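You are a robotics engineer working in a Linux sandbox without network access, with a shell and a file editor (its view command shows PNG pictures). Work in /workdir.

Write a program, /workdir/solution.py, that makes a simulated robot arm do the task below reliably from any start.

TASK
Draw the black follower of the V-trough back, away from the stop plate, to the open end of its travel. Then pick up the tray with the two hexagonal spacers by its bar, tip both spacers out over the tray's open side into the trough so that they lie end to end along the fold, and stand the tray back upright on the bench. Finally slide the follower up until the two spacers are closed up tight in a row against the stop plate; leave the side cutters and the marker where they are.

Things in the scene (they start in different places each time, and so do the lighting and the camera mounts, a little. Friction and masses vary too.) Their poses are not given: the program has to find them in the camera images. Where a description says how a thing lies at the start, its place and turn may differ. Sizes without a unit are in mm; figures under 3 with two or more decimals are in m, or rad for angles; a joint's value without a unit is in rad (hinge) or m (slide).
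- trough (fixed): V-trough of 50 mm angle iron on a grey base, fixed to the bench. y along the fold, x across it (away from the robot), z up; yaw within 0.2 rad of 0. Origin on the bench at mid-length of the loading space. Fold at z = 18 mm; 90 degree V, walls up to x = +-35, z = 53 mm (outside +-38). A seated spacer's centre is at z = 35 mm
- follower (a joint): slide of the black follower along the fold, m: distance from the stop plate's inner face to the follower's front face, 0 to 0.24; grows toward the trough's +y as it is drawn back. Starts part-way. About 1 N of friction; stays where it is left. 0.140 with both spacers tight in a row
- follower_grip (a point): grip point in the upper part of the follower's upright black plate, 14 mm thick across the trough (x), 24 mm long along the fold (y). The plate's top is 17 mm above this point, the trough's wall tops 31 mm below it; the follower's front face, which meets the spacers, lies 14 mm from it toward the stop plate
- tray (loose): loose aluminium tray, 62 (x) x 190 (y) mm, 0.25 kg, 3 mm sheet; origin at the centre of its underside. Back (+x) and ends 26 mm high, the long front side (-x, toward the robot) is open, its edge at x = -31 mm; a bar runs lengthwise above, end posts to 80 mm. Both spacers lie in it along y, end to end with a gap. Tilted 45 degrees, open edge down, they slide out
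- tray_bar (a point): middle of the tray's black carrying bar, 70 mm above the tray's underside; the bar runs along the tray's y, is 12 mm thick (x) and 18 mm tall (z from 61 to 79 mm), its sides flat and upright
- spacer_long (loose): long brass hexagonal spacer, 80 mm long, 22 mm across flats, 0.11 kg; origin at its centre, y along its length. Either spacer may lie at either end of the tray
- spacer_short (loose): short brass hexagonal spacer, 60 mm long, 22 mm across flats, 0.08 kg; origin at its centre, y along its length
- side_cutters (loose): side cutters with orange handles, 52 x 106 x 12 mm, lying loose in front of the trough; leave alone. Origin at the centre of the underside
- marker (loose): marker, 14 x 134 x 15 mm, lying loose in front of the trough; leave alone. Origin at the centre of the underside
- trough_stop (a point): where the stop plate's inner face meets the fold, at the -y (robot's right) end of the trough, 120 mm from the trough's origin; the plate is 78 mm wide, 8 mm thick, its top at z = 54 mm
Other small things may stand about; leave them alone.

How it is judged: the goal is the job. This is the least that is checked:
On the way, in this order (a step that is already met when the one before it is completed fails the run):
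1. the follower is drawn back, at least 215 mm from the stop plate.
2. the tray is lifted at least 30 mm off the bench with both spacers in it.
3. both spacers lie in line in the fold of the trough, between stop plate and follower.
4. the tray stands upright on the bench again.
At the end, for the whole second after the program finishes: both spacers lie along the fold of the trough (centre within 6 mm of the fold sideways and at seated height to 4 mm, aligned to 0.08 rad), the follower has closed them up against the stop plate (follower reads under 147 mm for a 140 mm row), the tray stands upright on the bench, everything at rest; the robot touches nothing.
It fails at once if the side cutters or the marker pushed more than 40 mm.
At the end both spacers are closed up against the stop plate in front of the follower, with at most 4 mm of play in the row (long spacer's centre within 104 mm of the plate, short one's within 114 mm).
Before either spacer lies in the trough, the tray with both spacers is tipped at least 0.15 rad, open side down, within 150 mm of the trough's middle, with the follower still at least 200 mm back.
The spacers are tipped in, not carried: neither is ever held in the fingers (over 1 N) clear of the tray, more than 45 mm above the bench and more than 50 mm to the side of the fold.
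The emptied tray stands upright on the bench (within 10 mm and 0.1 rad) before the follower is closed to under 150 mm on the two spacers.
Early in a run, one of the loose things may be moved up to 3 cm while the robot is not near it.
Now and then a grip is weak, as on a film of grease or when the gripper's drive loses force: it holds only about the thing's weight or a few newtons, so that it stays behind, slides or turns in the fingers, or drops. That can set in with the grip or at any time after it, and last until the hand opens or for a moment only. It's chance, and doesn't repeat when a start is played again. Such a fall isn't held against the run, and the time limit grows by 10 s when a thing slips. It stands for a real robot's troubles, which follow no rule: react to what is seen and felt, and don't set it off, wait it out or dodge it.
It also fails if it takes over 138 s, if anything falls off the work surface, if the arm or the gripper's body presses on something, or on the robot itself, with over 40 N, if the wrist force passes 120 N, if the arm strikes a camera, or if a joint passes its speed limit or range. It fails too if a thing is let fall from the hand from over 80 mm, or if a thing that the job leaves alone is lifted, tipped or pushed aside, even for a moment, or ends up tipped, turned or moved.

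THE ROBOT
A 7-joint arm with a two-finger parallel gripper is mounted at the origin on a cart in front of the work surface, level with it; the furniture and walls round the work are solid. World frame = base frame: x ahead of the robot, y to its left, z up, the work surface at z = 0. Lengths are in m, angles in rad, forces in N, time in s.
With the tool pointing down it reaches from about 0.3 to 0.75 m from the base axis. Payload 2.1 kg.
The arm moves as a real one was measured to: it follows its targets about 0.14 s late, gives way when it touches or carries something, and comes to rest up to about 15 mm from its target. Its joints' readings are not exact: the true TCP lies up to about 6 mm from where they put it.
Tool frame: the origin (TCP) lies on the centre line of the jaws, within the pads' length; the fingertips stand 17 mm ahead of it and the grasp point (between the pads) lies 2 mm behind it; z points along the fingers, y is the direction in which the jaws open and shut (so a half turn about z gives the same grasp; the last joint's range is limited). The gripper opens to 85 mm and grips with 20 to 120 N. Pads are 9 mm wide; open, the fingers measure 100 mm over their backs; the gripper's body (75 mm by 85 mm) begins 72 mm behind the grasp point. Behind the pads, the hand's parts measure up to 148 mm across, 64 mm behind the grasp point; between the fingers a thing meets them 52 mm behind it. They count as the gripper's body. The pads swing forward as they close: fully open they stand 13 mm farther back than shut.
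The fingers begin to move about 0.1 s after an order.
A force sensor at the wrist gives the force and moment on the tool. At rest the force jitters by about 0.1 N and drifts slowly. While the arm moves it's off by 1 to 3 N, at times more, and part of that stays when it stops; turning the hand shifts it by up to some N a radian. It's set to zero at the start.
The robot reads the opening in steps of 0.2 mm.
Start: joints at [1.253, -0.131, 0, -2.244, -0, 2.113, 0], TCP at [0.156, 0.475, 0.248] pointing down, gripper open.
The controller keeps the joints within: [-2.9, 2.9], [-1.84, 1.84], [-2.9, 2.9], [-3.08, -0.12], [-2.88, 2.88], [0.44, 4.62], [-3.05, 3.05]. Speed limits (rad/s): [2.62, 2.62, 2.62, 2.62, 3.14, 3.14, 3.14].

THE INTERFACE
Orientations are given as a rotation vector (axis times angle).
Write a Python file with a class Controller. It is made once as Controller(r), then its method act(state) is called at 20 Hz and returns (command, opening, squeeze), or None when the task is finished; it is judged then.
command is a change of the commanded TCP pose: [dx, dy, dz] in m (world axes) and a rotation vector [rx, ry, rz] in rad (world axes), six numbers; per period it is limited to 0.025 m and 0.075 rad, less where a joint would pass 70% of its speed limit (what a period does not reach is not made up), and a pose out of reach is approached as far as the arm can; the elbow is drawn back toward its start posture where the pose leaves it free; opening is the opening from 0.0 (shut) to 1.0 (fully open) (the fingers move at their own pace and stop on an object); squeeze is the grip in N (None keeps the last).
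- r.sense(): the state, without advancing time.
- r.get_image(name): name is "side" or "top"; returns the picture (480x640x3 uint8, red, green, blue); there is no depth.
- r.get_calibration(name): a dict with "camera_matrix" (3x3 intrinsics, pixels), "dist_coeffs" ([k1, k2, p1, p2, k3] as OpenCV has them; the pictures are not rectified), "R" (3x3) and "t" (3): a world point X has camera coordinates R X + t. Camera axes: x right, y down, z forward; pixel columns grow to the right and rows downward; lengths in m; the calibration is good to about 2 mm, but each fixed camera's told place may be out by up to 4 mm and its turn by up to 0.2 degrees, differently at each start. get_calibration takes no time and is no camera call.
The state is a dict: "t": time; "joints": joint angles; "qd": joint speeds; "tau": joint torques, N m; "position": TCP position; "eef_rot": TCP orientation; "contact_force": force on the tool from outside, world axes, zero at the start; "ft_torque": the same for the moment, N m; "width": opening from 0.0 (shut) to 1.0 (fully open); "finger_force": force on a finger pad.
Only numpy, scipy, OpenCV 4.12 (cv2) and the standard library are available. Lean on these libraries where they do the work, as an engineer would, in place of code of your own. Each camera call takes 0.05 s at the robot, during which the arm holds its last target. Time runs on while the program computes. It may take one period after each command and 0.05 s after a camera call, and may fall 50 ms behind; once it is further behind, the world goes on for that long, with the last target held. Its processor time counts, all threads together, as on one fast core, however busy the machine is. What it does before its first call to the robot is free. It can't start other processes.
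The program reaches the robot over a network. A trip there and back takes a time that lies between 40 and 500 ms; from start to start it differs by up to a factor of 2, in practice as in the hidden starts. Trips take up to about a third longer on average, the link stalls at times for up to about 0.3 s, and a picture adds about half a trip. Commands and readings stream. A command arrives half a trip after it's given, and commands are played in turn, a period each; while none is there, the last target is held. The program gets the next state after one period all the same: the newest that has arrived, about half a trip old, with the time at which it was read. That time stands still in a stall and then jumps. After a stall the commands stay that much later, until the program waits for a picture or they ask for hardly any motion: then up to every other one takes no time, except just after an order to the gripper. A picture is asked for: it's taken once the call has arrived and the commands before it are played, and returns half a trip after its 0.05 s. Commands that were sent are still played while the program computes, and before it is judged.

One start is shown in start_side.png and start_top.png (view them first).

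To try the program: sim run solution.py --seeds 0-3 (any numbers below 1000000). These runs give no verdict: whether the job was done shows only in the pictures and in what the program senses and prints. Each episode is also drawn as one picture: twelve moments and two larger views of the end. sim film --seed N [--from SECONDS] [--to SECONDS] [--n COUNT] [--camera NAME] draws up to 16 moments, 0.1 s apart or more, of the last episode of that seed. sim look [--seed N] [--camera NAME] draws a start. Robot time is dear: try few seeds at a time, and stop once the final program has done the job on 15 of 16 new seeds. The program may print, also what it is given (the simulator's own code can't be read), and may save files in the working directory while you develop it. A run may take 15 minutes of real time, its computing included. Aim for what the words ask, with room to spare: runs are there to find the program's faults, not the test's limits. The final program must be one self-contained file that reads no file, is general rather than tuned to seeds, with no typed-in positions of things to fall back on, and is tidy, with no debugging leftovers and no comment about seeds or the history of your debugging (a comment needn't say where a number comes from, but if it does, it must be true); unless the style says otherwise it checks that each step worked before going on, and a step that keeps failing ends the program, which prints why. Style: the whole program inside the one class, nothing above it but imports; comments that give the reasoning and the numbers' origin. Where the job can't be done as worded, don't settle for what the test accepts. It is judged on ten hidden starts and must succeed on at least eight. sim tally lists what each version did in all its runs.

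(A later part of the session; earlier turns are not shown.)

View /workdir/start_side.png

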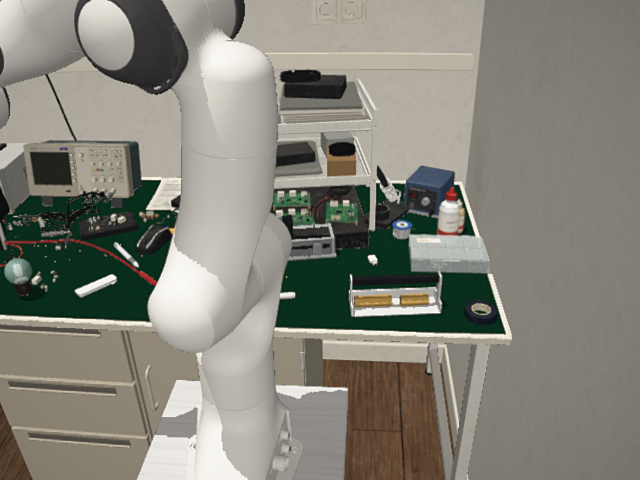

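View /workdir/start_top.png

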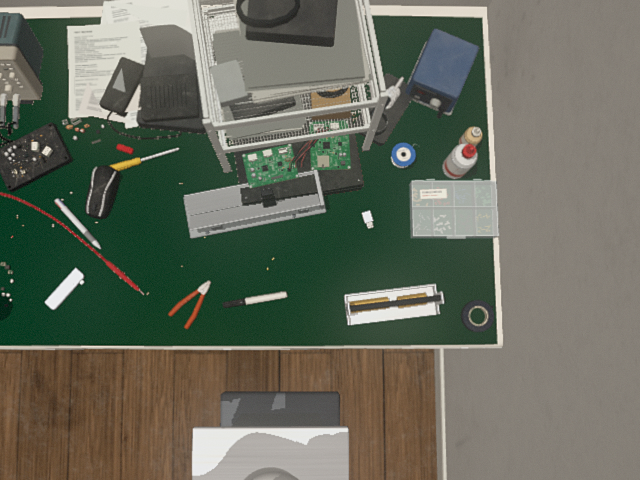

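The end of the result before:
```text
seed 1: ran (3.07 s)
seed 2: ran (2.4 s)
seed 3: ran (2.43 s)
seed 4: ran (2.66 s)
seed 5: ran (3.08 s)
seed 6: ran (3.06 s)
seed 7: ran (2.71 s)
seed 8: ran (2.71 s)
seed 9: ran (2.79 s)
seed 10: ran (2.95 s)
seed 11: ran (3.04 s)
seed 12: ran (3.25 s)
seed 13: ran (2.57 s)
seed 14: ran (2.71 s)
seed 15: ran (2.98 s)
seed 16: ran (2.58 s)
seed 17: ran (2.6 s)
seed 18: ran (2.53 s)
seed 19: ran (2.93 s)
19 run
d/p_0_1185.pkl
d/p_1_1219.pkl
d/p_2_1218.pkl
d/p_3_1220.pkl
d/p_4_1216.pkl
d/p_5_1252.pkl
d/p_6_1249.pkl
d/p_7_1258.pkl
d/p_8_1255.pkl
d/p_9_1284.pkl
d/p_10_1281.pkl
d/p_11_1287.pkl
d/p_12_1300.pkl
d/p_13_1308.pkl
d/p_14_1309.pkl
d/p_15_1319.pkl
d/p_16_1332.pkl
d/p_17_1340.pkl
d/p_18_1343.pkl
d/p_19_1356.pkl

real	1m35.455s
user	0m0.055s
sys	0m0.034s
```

```bash
cd /workdir; cat > util.py <<'E'
import numpy as np, cv2, pickle, glob
def load():
    fs=sorted(glob.glob('/workdir/d/p_*.pkl'),key=lambda f:int(f.split('_')[1]))
    return [pickle.load(open(f,'rb')) for f in fs]
def proj(c,P):
    P=np.asarray(P,float); X=P@c['R'].T+c['t']; u=X[...,:2]/X[...,2:]
    u=u*(1+c['dist_coeffs'][0]*(u**2).sum(-1,keepdims=True)); K=c['camera_matrix']
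    return u*K[0,0]+K[:2,2]
def rect(im,c,z,x0,x1,y0,y1,res):
    xs=np.arange(x1,x0,-res); ys=np.arange(y1,y0,-res)
    X,Y=np.meshgrid(xs,ys,indexing='ij'); u=proj(c,np.stack([X,Y,X*0+z],-1)).astype(np.float32)
    return cv2.remap(im,u[...,0],u[...,1],cv2.INTER_CUBIC)
E
python3 -c "
from util import *
D=load()
for d in D[:5]:
  print([np.round(-d[n][1]['R'].T@d[n][1]['t'],3) for n in ('top','side')])
im=[rect(*d['top'],0.05,0.5,0.76,-0.2,0.28,0.001)[...,::-1] for d in D]
im=[cv2.putText(np.ascontiguousarray(a),str(i),(5,250),0,.7,(255,255,255)) for i,a in enumerate(im)]
cv2.imwrite('/tmp/a.png',np.vstack([np.hstack(im[i:i+4]) for i in range(0,20,4)]))
"
```

View /tmp/a.png

```text
[array([ 0.344, -0.051,  1.38 ]), array([-0.64 , -0.166,  0.733])]
[array([ 0.346, -0.07 ,  1.399]), array([-0.641, -0.17 ,  0.748])]
[array([ 0.33 , -0.069,  1.404]), array([-0.618, -0.167,  0.751])]
[array([ 0.348, -0.064,  1.375]), array([-0.634, -0.159,  0.757])]
[array([ 0.346, -0.063,  1.377]), array([-0.623, -0.161,  0.756])]
```

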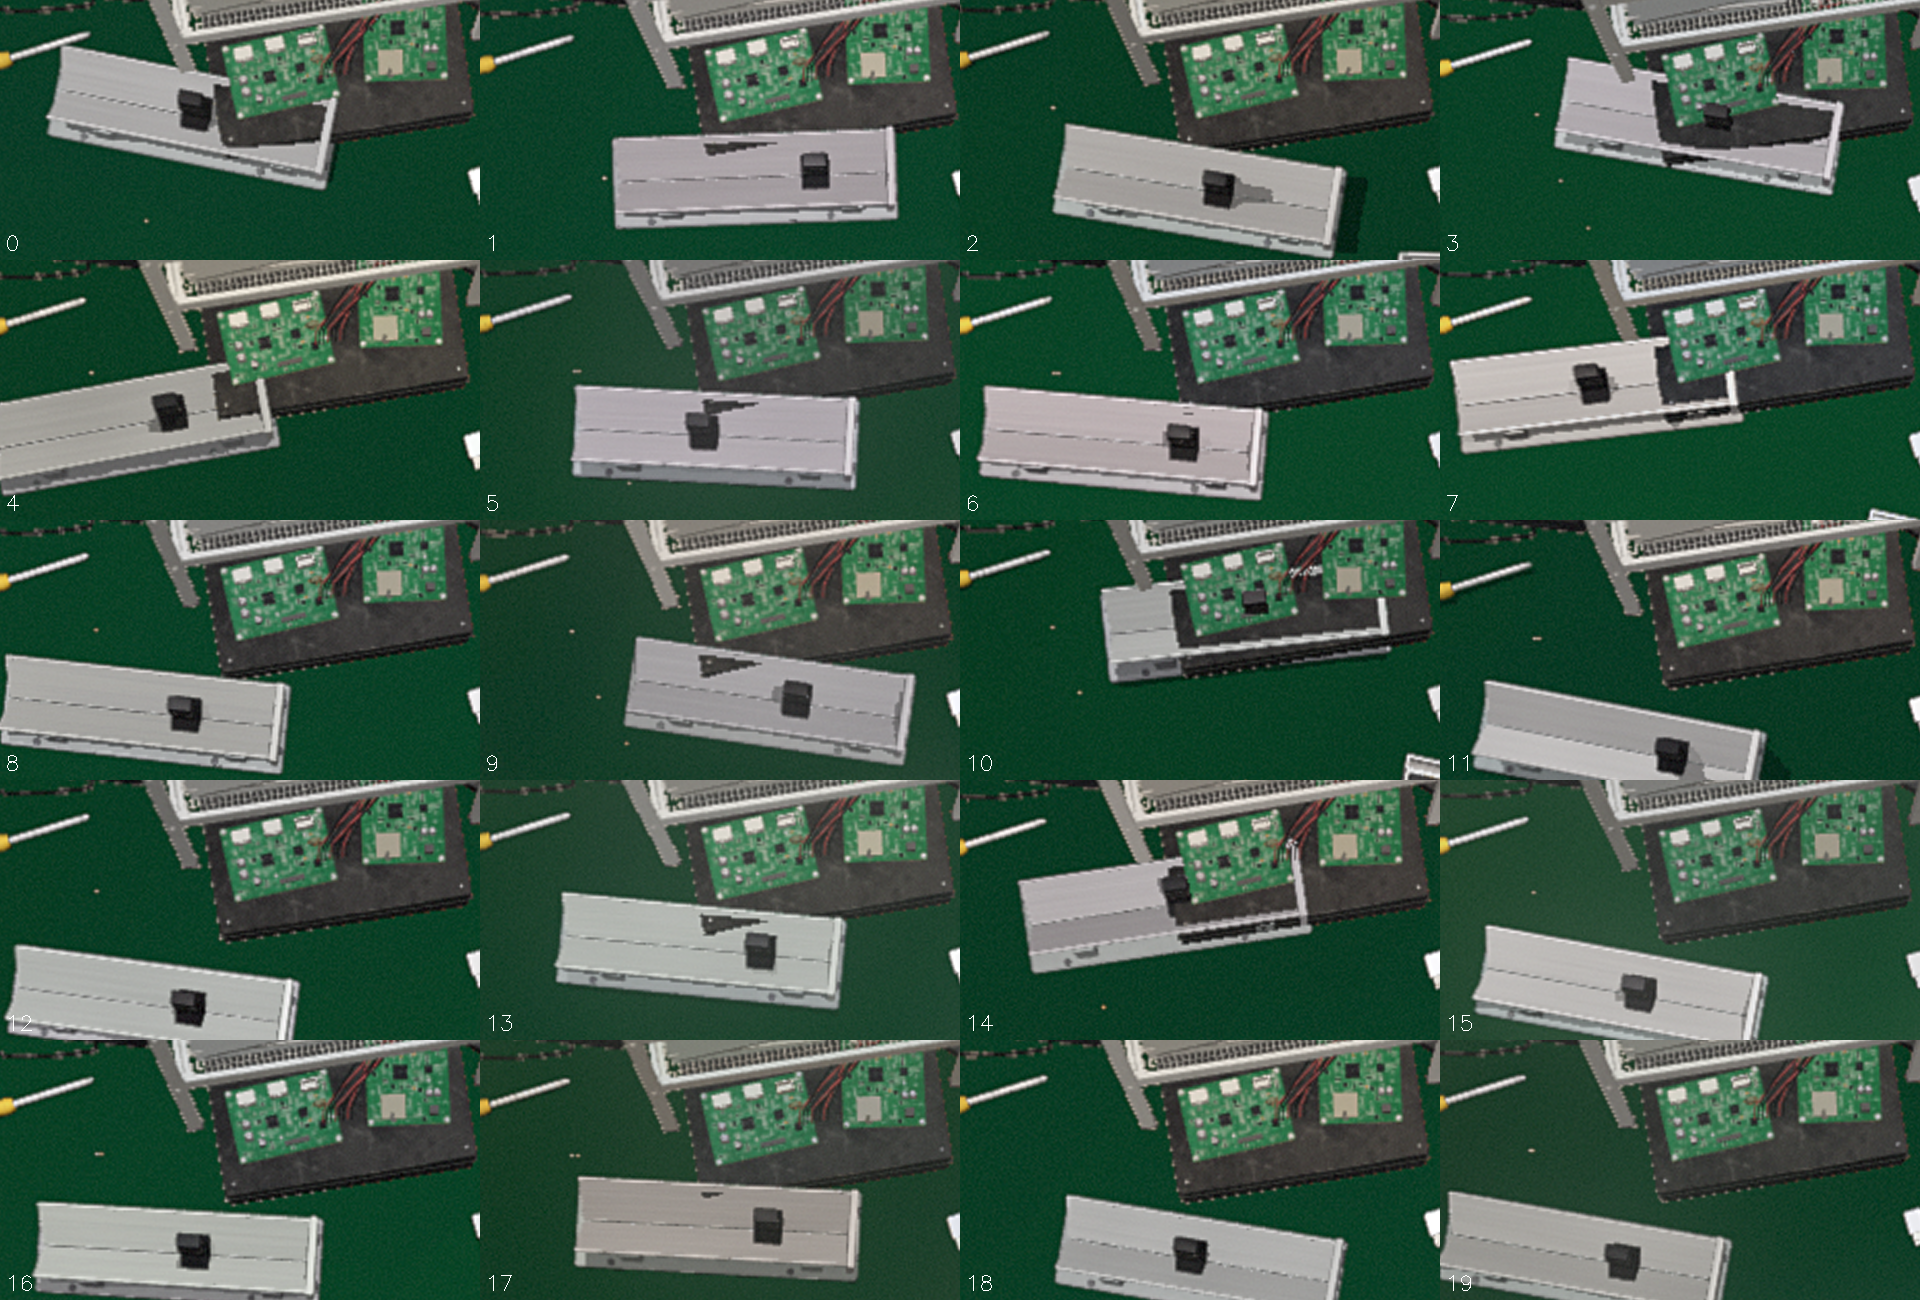

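```bash
cd /workdir; python3 -c "
from util import *
D=load()
a=rect(*D[17]['top'],0.053,0.50,0.64,-0.12,0.20,0.0002)
b=rect(*D[17]['top'],0.0,0.33,0.53,-0.40,-0.08,0.0002)
cv2.imwrite('/tmp/a.png',np.vstack([a[:,:1600],b[:,:1600]])[...,::-1])
im=[rect(*d['top'],0.0,0.30,0.56,-0.44,-0.04,0.001)[:260,:400,::-1] for d in D]
cv2.imwrite('/tmp/b.png',np.vstack([np.hstack(im[i:i+4]) for i in range(0,20,4)]))
im=[cv2.resize(d['side'][0][190:340,270:500,::-1],None,fx=2,fy=2,interpolation=cv2.INTER_CUBIC) for d in D]
cv2.imwrite('/tmp/c.png',np.vstack([np.hstack(im[i:i+4]) for i in range(0,20,4)]))
"
```

View /tmp/a.png

View /tmp/b.png

View /tmp/c.png

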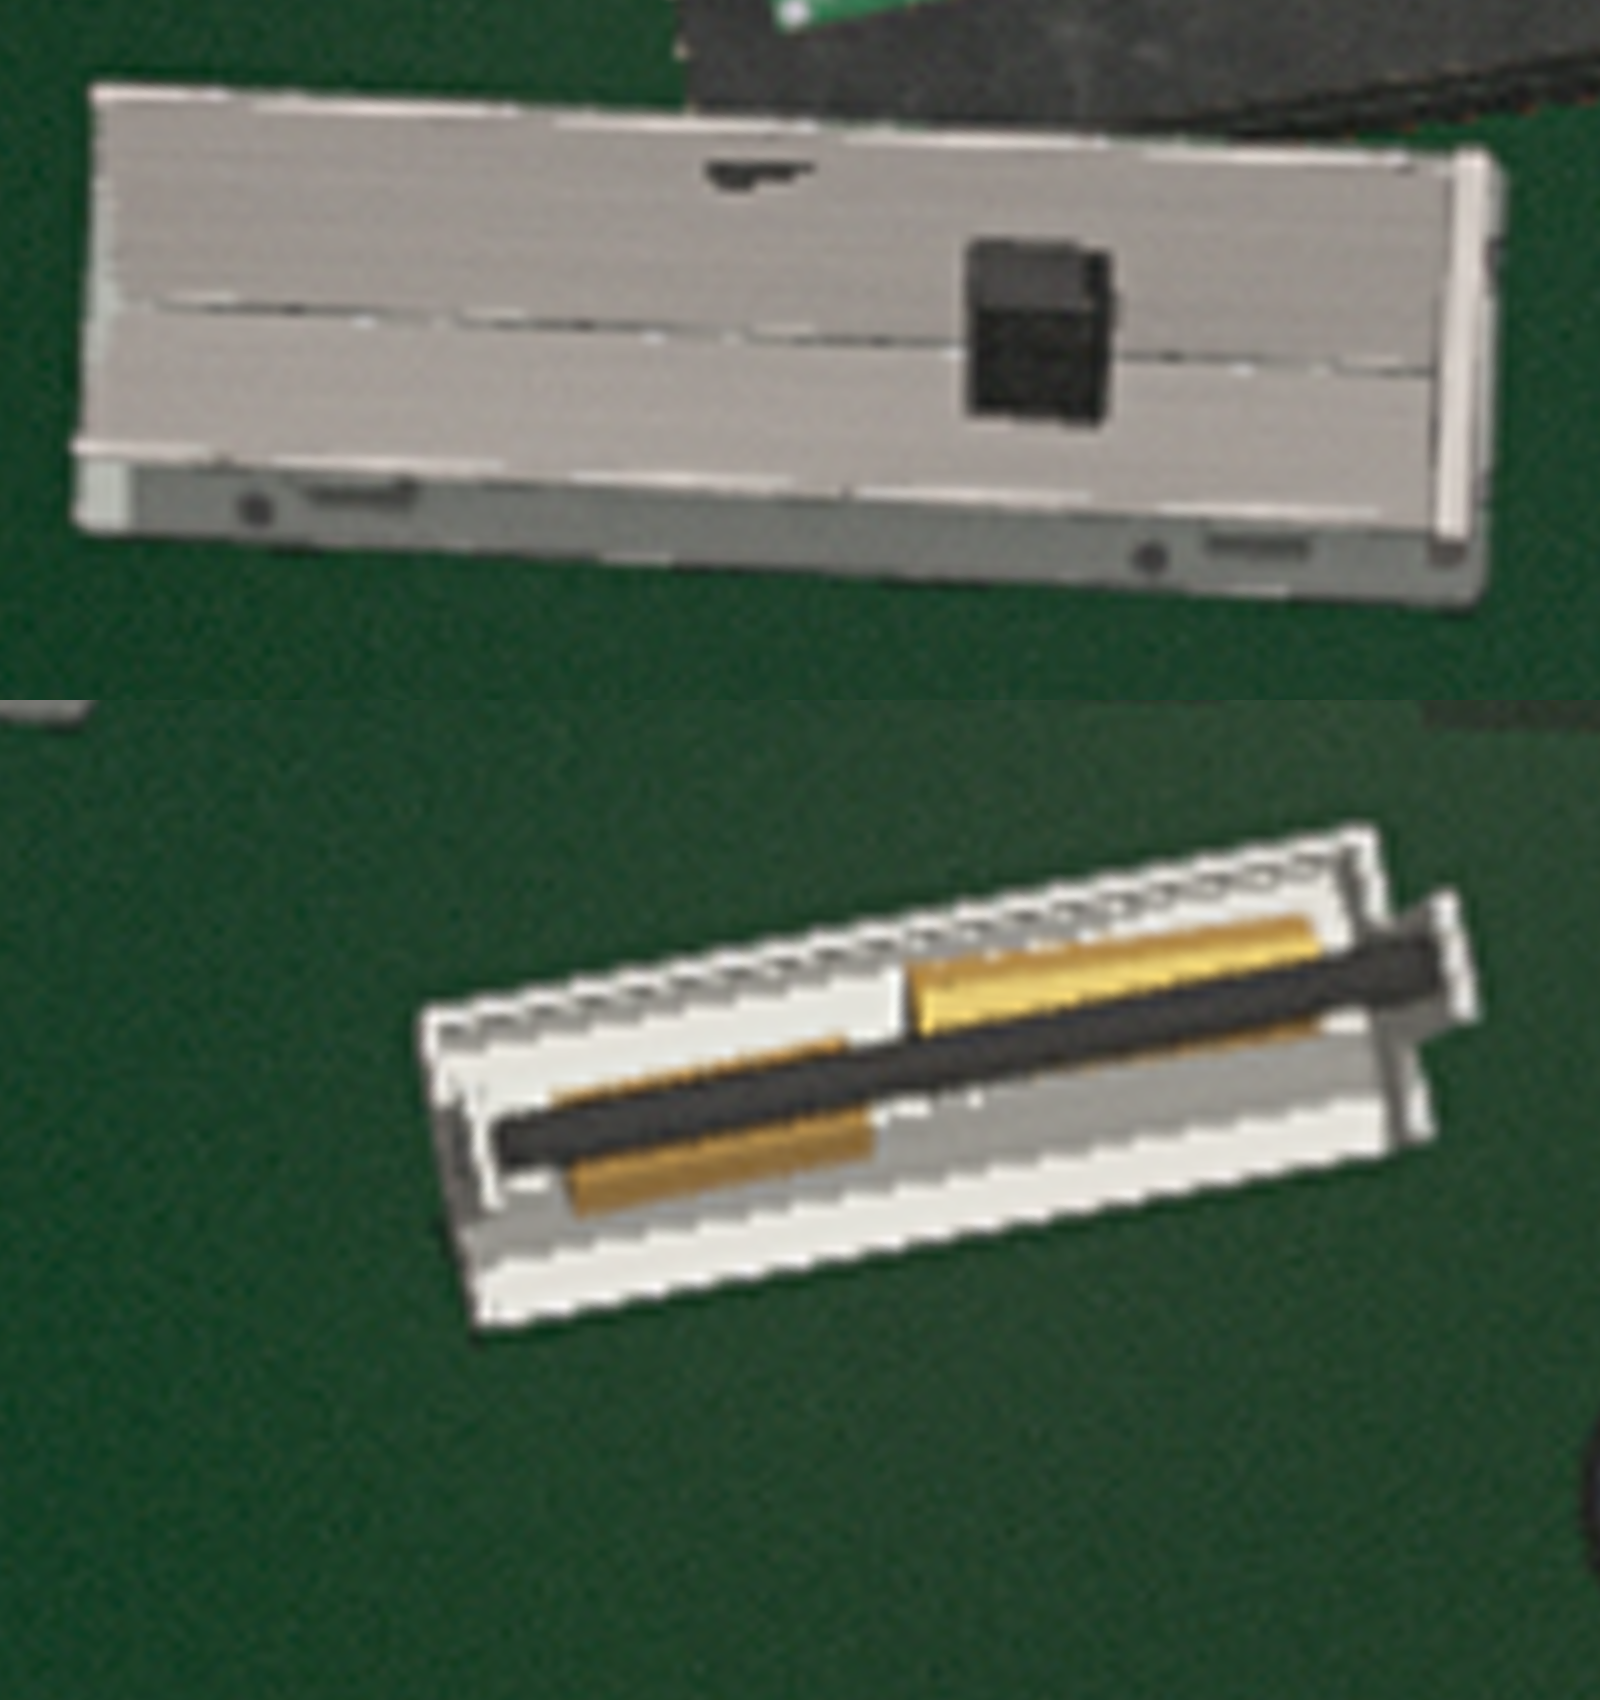

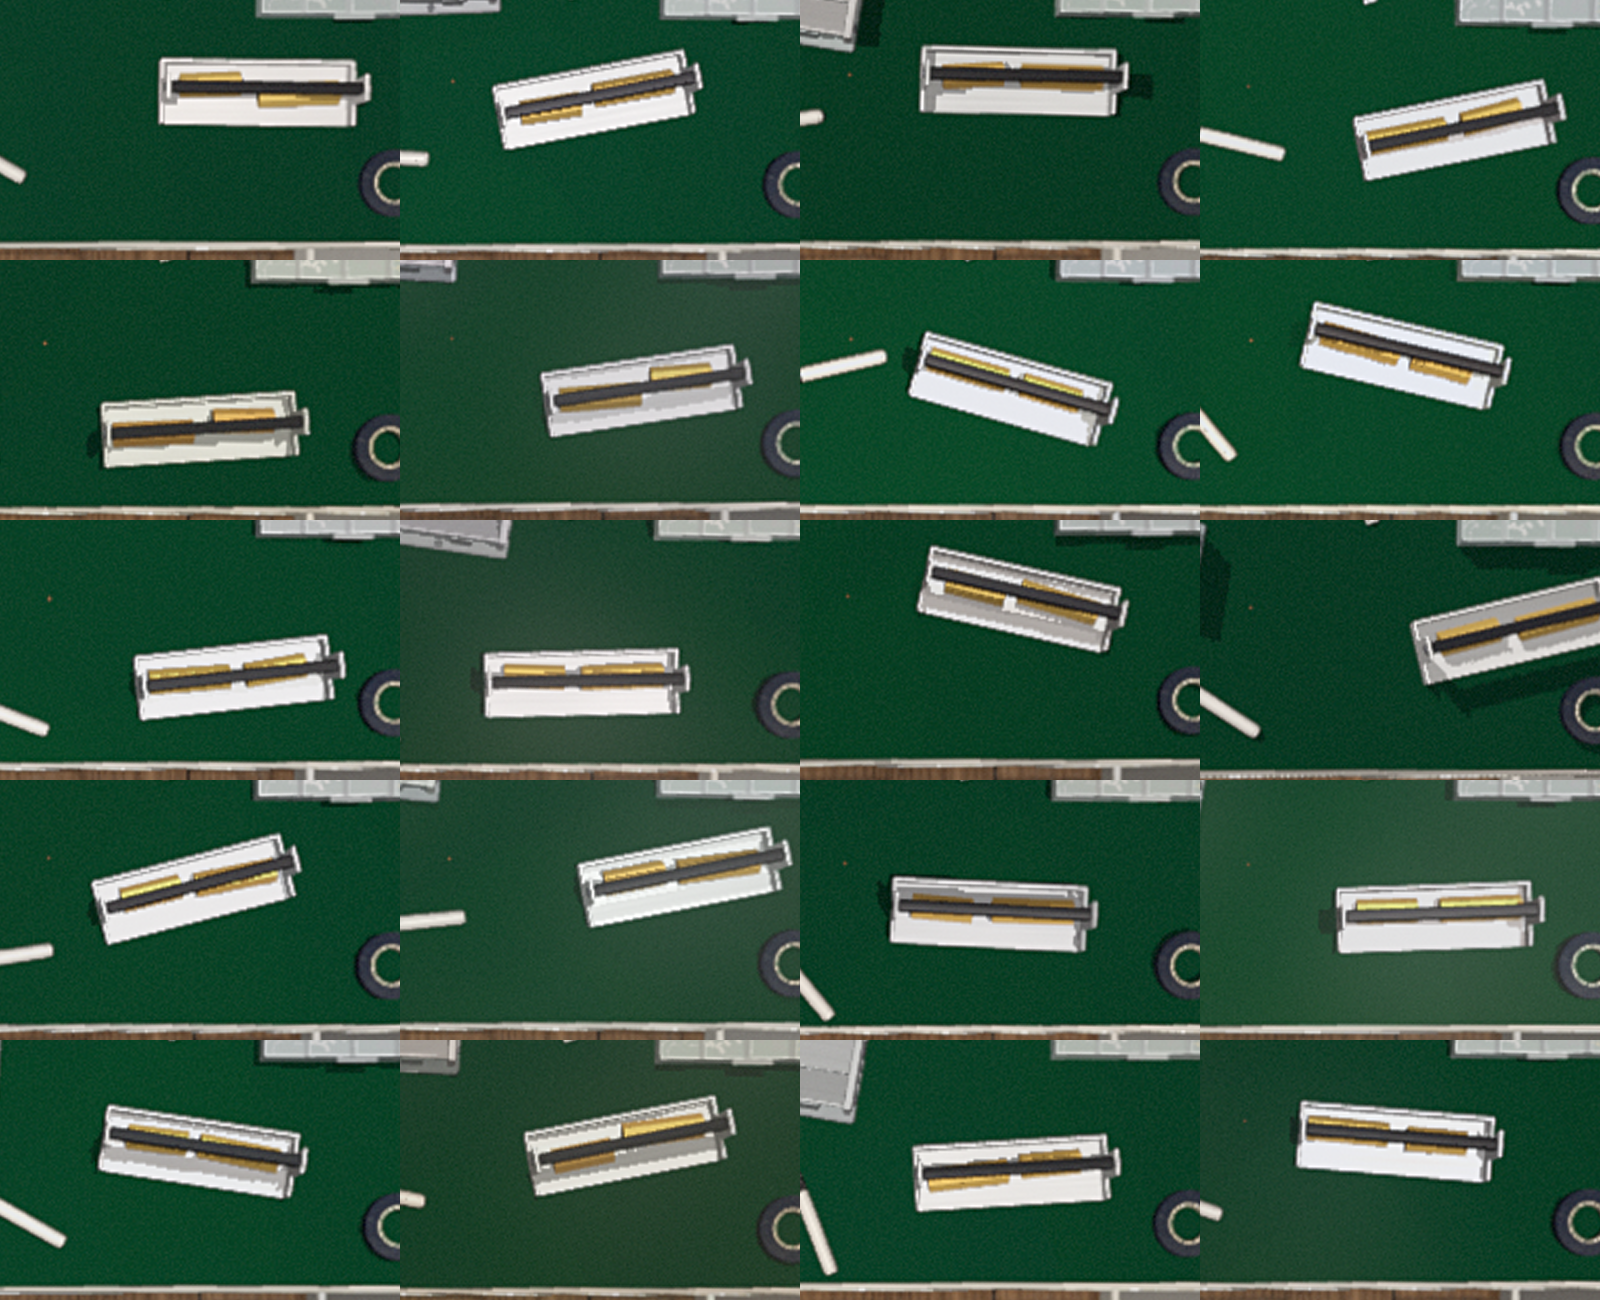

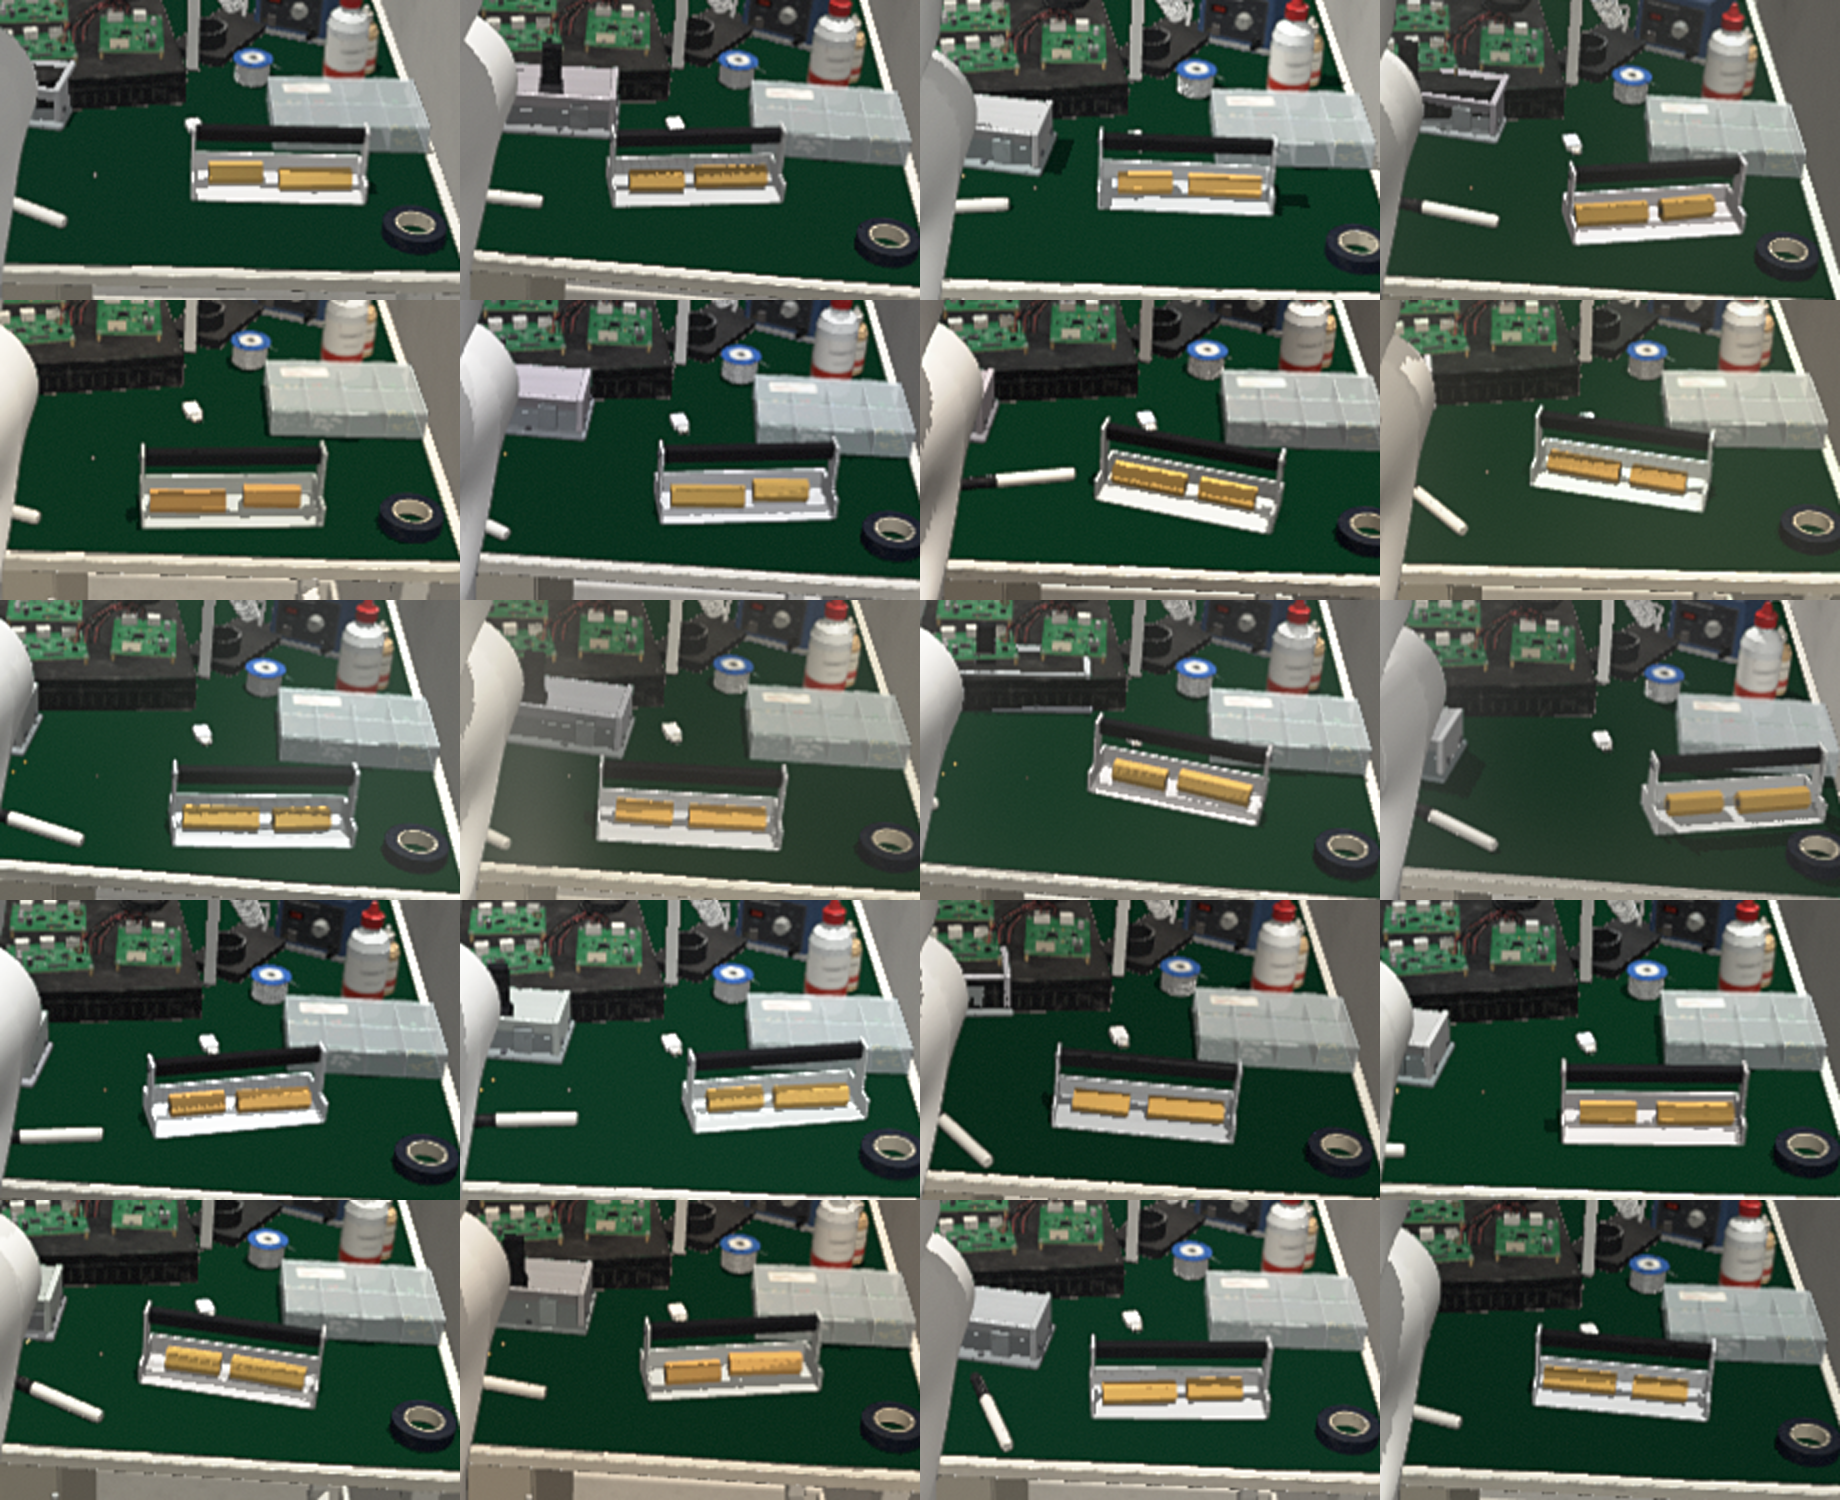

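```bash
cd /workdir; cat > vis.py <<'E'
import numpy as np, cv2
from scipy.optimize import minimize
from scipy.ndimage import map_coordinates
from scipy.spatial.transform import Rotation as Rot
class V:
    @staticmethod
    def project(cal, pts):
        cam = pts @ cal["R"].T + cal["t"]
        uv = cam[..., :2] / cam[..., 2:]
        k1,k2,_,_,k3=cal["dist_coeffs"]
        r2=(uv**2).sum(-1,keepdims=True)
        uv = uv*(1+r2*(k1+r2*(k2+r2*k3)))
        K=cal["camera_matrix"]
        return uv*np.diag(K)[:2]+K[:2,2]
    def look(s,img,cal):
        r,g,b=cv2.split(img.astype(np.float32))
        ramp=lambda v,a,c:np.clip((v-a)/(c-a),0,1)
        return dict(cal=cal,grey=ramp(np.minimum(np.minimum(r,g),b),55,125),light=ramp(r,55,135),
          bench=ramp(g-r,10,22)*ramp(g,125,105),brass=ramp(r-b,40,70)*ramp(g/(r+1),.5,.6)*ramp(r-g,0,10))
    def sample(s,view,layer,pts):
        uv=s.project(view['cal'],pts)
        return map_coordinates(view[layer],[uv[...,1],uv[...,0]],order=1)
    def plan(s,view,layer,z):
        x,y=np.meshgrid(np.arange(0.25,0.82,0.002),np.arange(-0.55,0.45,0.002),indexing='ij')
        uv=s.project(view['cal'],np.dstack([x,y,np.full_like(x,z)])).astype(np.float32)
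        return cv2.remap(view[layer],uv[...,0],uv[...,1],cv2.INTER_LINEAR)
    def search(s,view,z,templates,yaws,half):
        u,v=np.meshgrid(np.arange(-half[0],half[0]+1)*.002,np.arange(-half[1],half[1]+1)*.002,indexing='ij')
        maps={k:s.plan(view,k,z) for k in templates}
        best=(-9,None)
        for a in yaws:
            x,y=np.cos(a)*u+np.sin(a)*v,-np.sin(a)*u+np.cos(a)*v
            sc=sum(cv2.matchTemplate(maps[k],f(x,y).astype(np.float32),cv2.TM_CCORR) for k,f in templates.items())
            _,m,_,(j,i)=cv2.minMaxLoc(sc)
            if m>best[0]: best=(m,np.array([.25+(i+half[0])*.002,-.55+(j+half[1])*.002,a]))
        return best
    @staticmethod
    def edges(rows,d=0.002):
        P=[];N=[]
        for a,b,n in rows:
            k=max(2,int(np.linalg.norm(np.subtract(a,b))/4))
            P.append(np.linspace(a,b,k)/1000);N.append(np.tile(n,(k,1)))
        P,N=np.vstack(P),np.vstack(N)
        return np.stack([P-d*N,P+d*N])
    def refine(s,view,layer,pairs,pose):
        def cost(q):
            p=pose+q*[.004,.004,.03]
            v=s.sample(view,layer,Rot.from_euler('z',p[2]).apply(pairs.reshape(-1,3))+[p[0],p[1],0]).reshape(2,-1)
            return -np.maximum(v[0]-v[1],0).mean()
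        o=minimize(cost,np.zeros(3),method='Nelder-Mead',options=dict(initial_simplex=np.vstack([np.zeros(3),np.eye(3)]),xatol=.03,fatol=1e-3))
        return pose+o.x*[.004,.004,.03],-o.fun
    def trough(s,view):
        def box(x,y,m): return (x>-.052-m)&(x<.038+m)&(y>-.128-m)&(y<.152+m)
        def unit(m): return m/m.sum()
        T={'grey':lambda x,y:unit(box(x,y,0)&~box(x,y,-.006))-unit(box(x,y,.006)&~box(x,y,0)),
           'bench':lambda x,y:-unit(box(x,y,0))}
        m,p=s.search(view,.053,T,np.arange(-.24,.25,.03),(48,88))
        E=s.edges([((38,-126,53),(38,150,53),(1,0,0)),((-46,-126,3),(-46,150,3),(-1,0,0)),
                   ((-36,152,53),(-20,152,37),(0,1,0)),((20,152,37),(36,152,53),(0,1,0)),((-44,152,6),(10,152,6),(0,1,0)),
                   ((-37,-128,54),(37,-128,54),(0,-1,0)),((-37,-120,54),(37,-120,54),(0,1,0)),
                   ((-38,-118,53),(-38,150,53),(-1,0,0))])
        q,f=s.refine(view,'grey',E,p)
        return q,m,f,p,E
    def tray(s,view):
        def unit(m): return m/m.sum()
        T={'light':lambda x,y:unit((abs(y)<.1)&(abs(x)<.02)&~((abs(x)<.008)&(abs(y)<.092)))-unit((abs(x)<.005)&(abs(y)<.092))}
        m,p=s.search(view,.079,T,np.arange(-.6,.61,.04),(40,56))
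        E=s.edges([((-31,-92,2),(-31,92,2),(-1,0,0)),((31,-92,26),(31,92,26),(1,0,0)),
           ((-6,-88,70),(-6,88,70),(1,0,0)),((6,-88,79),(6,88,79),(-1,0,0)),
           ((-29,-95,26),(-14,-95,26),(0,-1,0)),((14,-95,26),(29,-95,26),(0,-1,0)),((-10,-95,80),(10,-95,80),(0,-1,0)),
           ((-29,95,13),(29,95,13),(0,1,0)),((-5,92,79),(5,92,79),(0,-1,0))])
        q,f=s.refine(view,'light',E,p)
        return q,m,f,p,E
if __name__=='__main__':
    from util import *
    import time
    D=load();v=V();A=[];B=[]
    for i,d in enumerate(D):
        t0=time.process_time();w=v.look(*d['top']);o=v.trough(w);t1=time.process_time();t=v.tray(w);t2=time.process_time()
        print(i,np.round(o[0],3),'%.2f %.2f'%o[1:3],np.round(o[0]-o[3],3),'|',np.round(t[0],3),'%.2f %.2f'%t[1:3],np.round(t[0]-t[3],3),'%.2f %.2f'%(t1-t0,t2-t1))
        for (q,_,_,_,E),L in((o,A),(t,B)):
            im=cv2.resize(d['top'][0][...,::-1],None,fx=3,fy=3,interpolation=cv2.INTER_CUBIC)
            uv=(v.project(w['cal'],Rot.from_euler('z',q[2]).apply(E.mean(0))+[q[0],q[1],0])+.5)*3-.5
            for u in np.round(uv).astype(int): im[u[1],u[0]:u[0]+2]=(0,0,255)
            c=uv.mean(0).astype(int);L.append(im[c[1]-120:c[1]+120,c[0]-240:c[0]+240])
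    for n,L in(('a',A),('b',B)): cv2.imwrite(f'/tmp/{n}.png',np.vstack([np.hstack(L[i:i+4]) for i in range(0,20,4)]))
E
python3 vis.py
```

View /tmp/a.png

View /tmp/b.png

```text
0 [ 0.649  0.076 -0.197] 0.62 0.59 [0.003 0.002 0.013] | [ 0.466 -0.293 -0.011] 0.90 0.79 [-0.    -0.001 -0.011] 1.78 0.16
1 [ 0.59  -0.007  0.035] 0.77 0.67 [-0.    -0.001  0.005] | [ 0.459 -0.231  0.187] 0.59 0.78 [ 0.001 -0.001 -0.013] 0.30 0.14
2 [ 0.574  0.03  -0.163] 0.78 0.61 [ 0.     0.002 -0.013] | [ 0.478 -0.255 -0.026] 0.88 0.83 [ 0.002 -0.001  0.014] 0.36 0.15
3 [ 0.64   0.008 -0.17 ] 0.58 0.52 [0.002 0.    0.01 ] | [ 0.429 -0.29   0.201] 0.81 0.81 [ 0.001 -0.002  0.001] 0.26 0.15
4 [0.604 0.14  0.179] 0.66 0.67 [ 0.002  0.002 -0.001] | [ 0.39  -0.237  0.062] 0.83 0.84 [ 0.    -0.001  0.022] 0.18 0.12
5 [ 0.59   0.031 -0.047] 0.73 0.57 [-0.    -0.001  0.013] | [ 0.428 -0.278  0.149] 0.70 0.77 [ 0.    -0.    -0.011] 0.28 0.12
6 [ 0.583  0.102 -0.087] 0.77 0.60 [ 0.001 -0.002  0.003] | [ 0.429 -0.247 -0.271] 0.63 0.80 [0.001 0.001 0.009] 0.21 0.11
7 [0.639 0.115 0.114] 0.56 0.65 [0.003 0.003 0.024] | [ 0.462 -0.239 -0.228] 0.71 0.80 [ 0.    -0.003  0.012] 0.40 0.11
8 [ 0.572  0.127 -0.107] 0.74 0.65 [-0.     0.005  0.013] | [ 0.402 -0.27   0.111] 0.72 0.79 [-0.    -0.002 -0.009] 0.20 0.12
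9 [ 0.585 -0.023 -0.142] 0.81 0.62 [ 0.001 -0.001  0.008] | [ 0.396 -0.219  0.022] 0.65 0.75 [0.    0.001 0.022] 0.23 0.12
10 [ 0.689 -0.013  0.111] 0.23 0.30 [ 0.005  0.001 -0.009] | [ 0.479 -0.256 -0.221] 0.76 0.80 [ 0.001 -0.002  0.019] 0.27 0.11
11 [ 0.535  0.092 -0.186] 0.70 0.58 [ 0.001  0.004 -0.006] | [ 0.448 -0.348  0.235] 0.85 0.82 [ 0.002 -0.004 -0.005] 0.28 0.18
12 [ 0.538  0.112 -0.131] 0.75 0.59 [-0.    -0.002 -0.011] | [ 0.449 -0.23   0.254] 0.72 0.80 [ 0.001 -0.002  0.014] 0.25 0.13
13 [ 0.596  0.045 -0.096] 0.77 0.60 [-0.    -0.001 -0.006] | [ 0.462 -0.315  0.194] 0.59 0.73 [-0.    -0.001 -0.006] 0.19 0.14
14 [0.644 0.065 0.147] 0.54 0.61 [ 0.004  0.001 -0.003] | [ 0.425 -0.226 -0.05 ] 0.67 0.82 [ 0.001 -0.    -0.01 ] 0.32 0.11
15 [ 0.55   0.084 -0.181] 0.80 0.59 [-0.    -0.002 -0.001] | [ 0.591  0.081 -0.18 ] 0.48 0.22 [ 0.001  0.001 -0.02 ] 0.24 0.13
16 [ 0.552  0.093 -0.059] 0.80 0.61 [-0.     0.005  0.001] | [ 0.447 -0.236 -0.15 ] 0.79 0.80 [ 0.001 -0.002  0.01 ] 0.50 0.11
17 [ 0.578  0.03  -0.053] 0.73 0.56 [ 0.    -0.     0.007] | [ 0.453 -0.261  0.193] 0.77 0.79 [ 0.001 -0.001 -0.007] 0.25 0.14
18 [ 0.543  0.028 -0.166] 0.76 0.58 [0.001 0.002 0.014] | [ 0.426 -0.248  0.059] 0.83 0.84 [ 0.    -0.     0.019] 0.41 0.16
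19 [ 0.546  0.128 -0.173] 0.75 0.59 [0.    0.006 0.007] | [ 0.457 -0.233 -0.08 ] 0.77 0.82 [ 0.001 -0.001 -0.   ] 0.23 0.15
```

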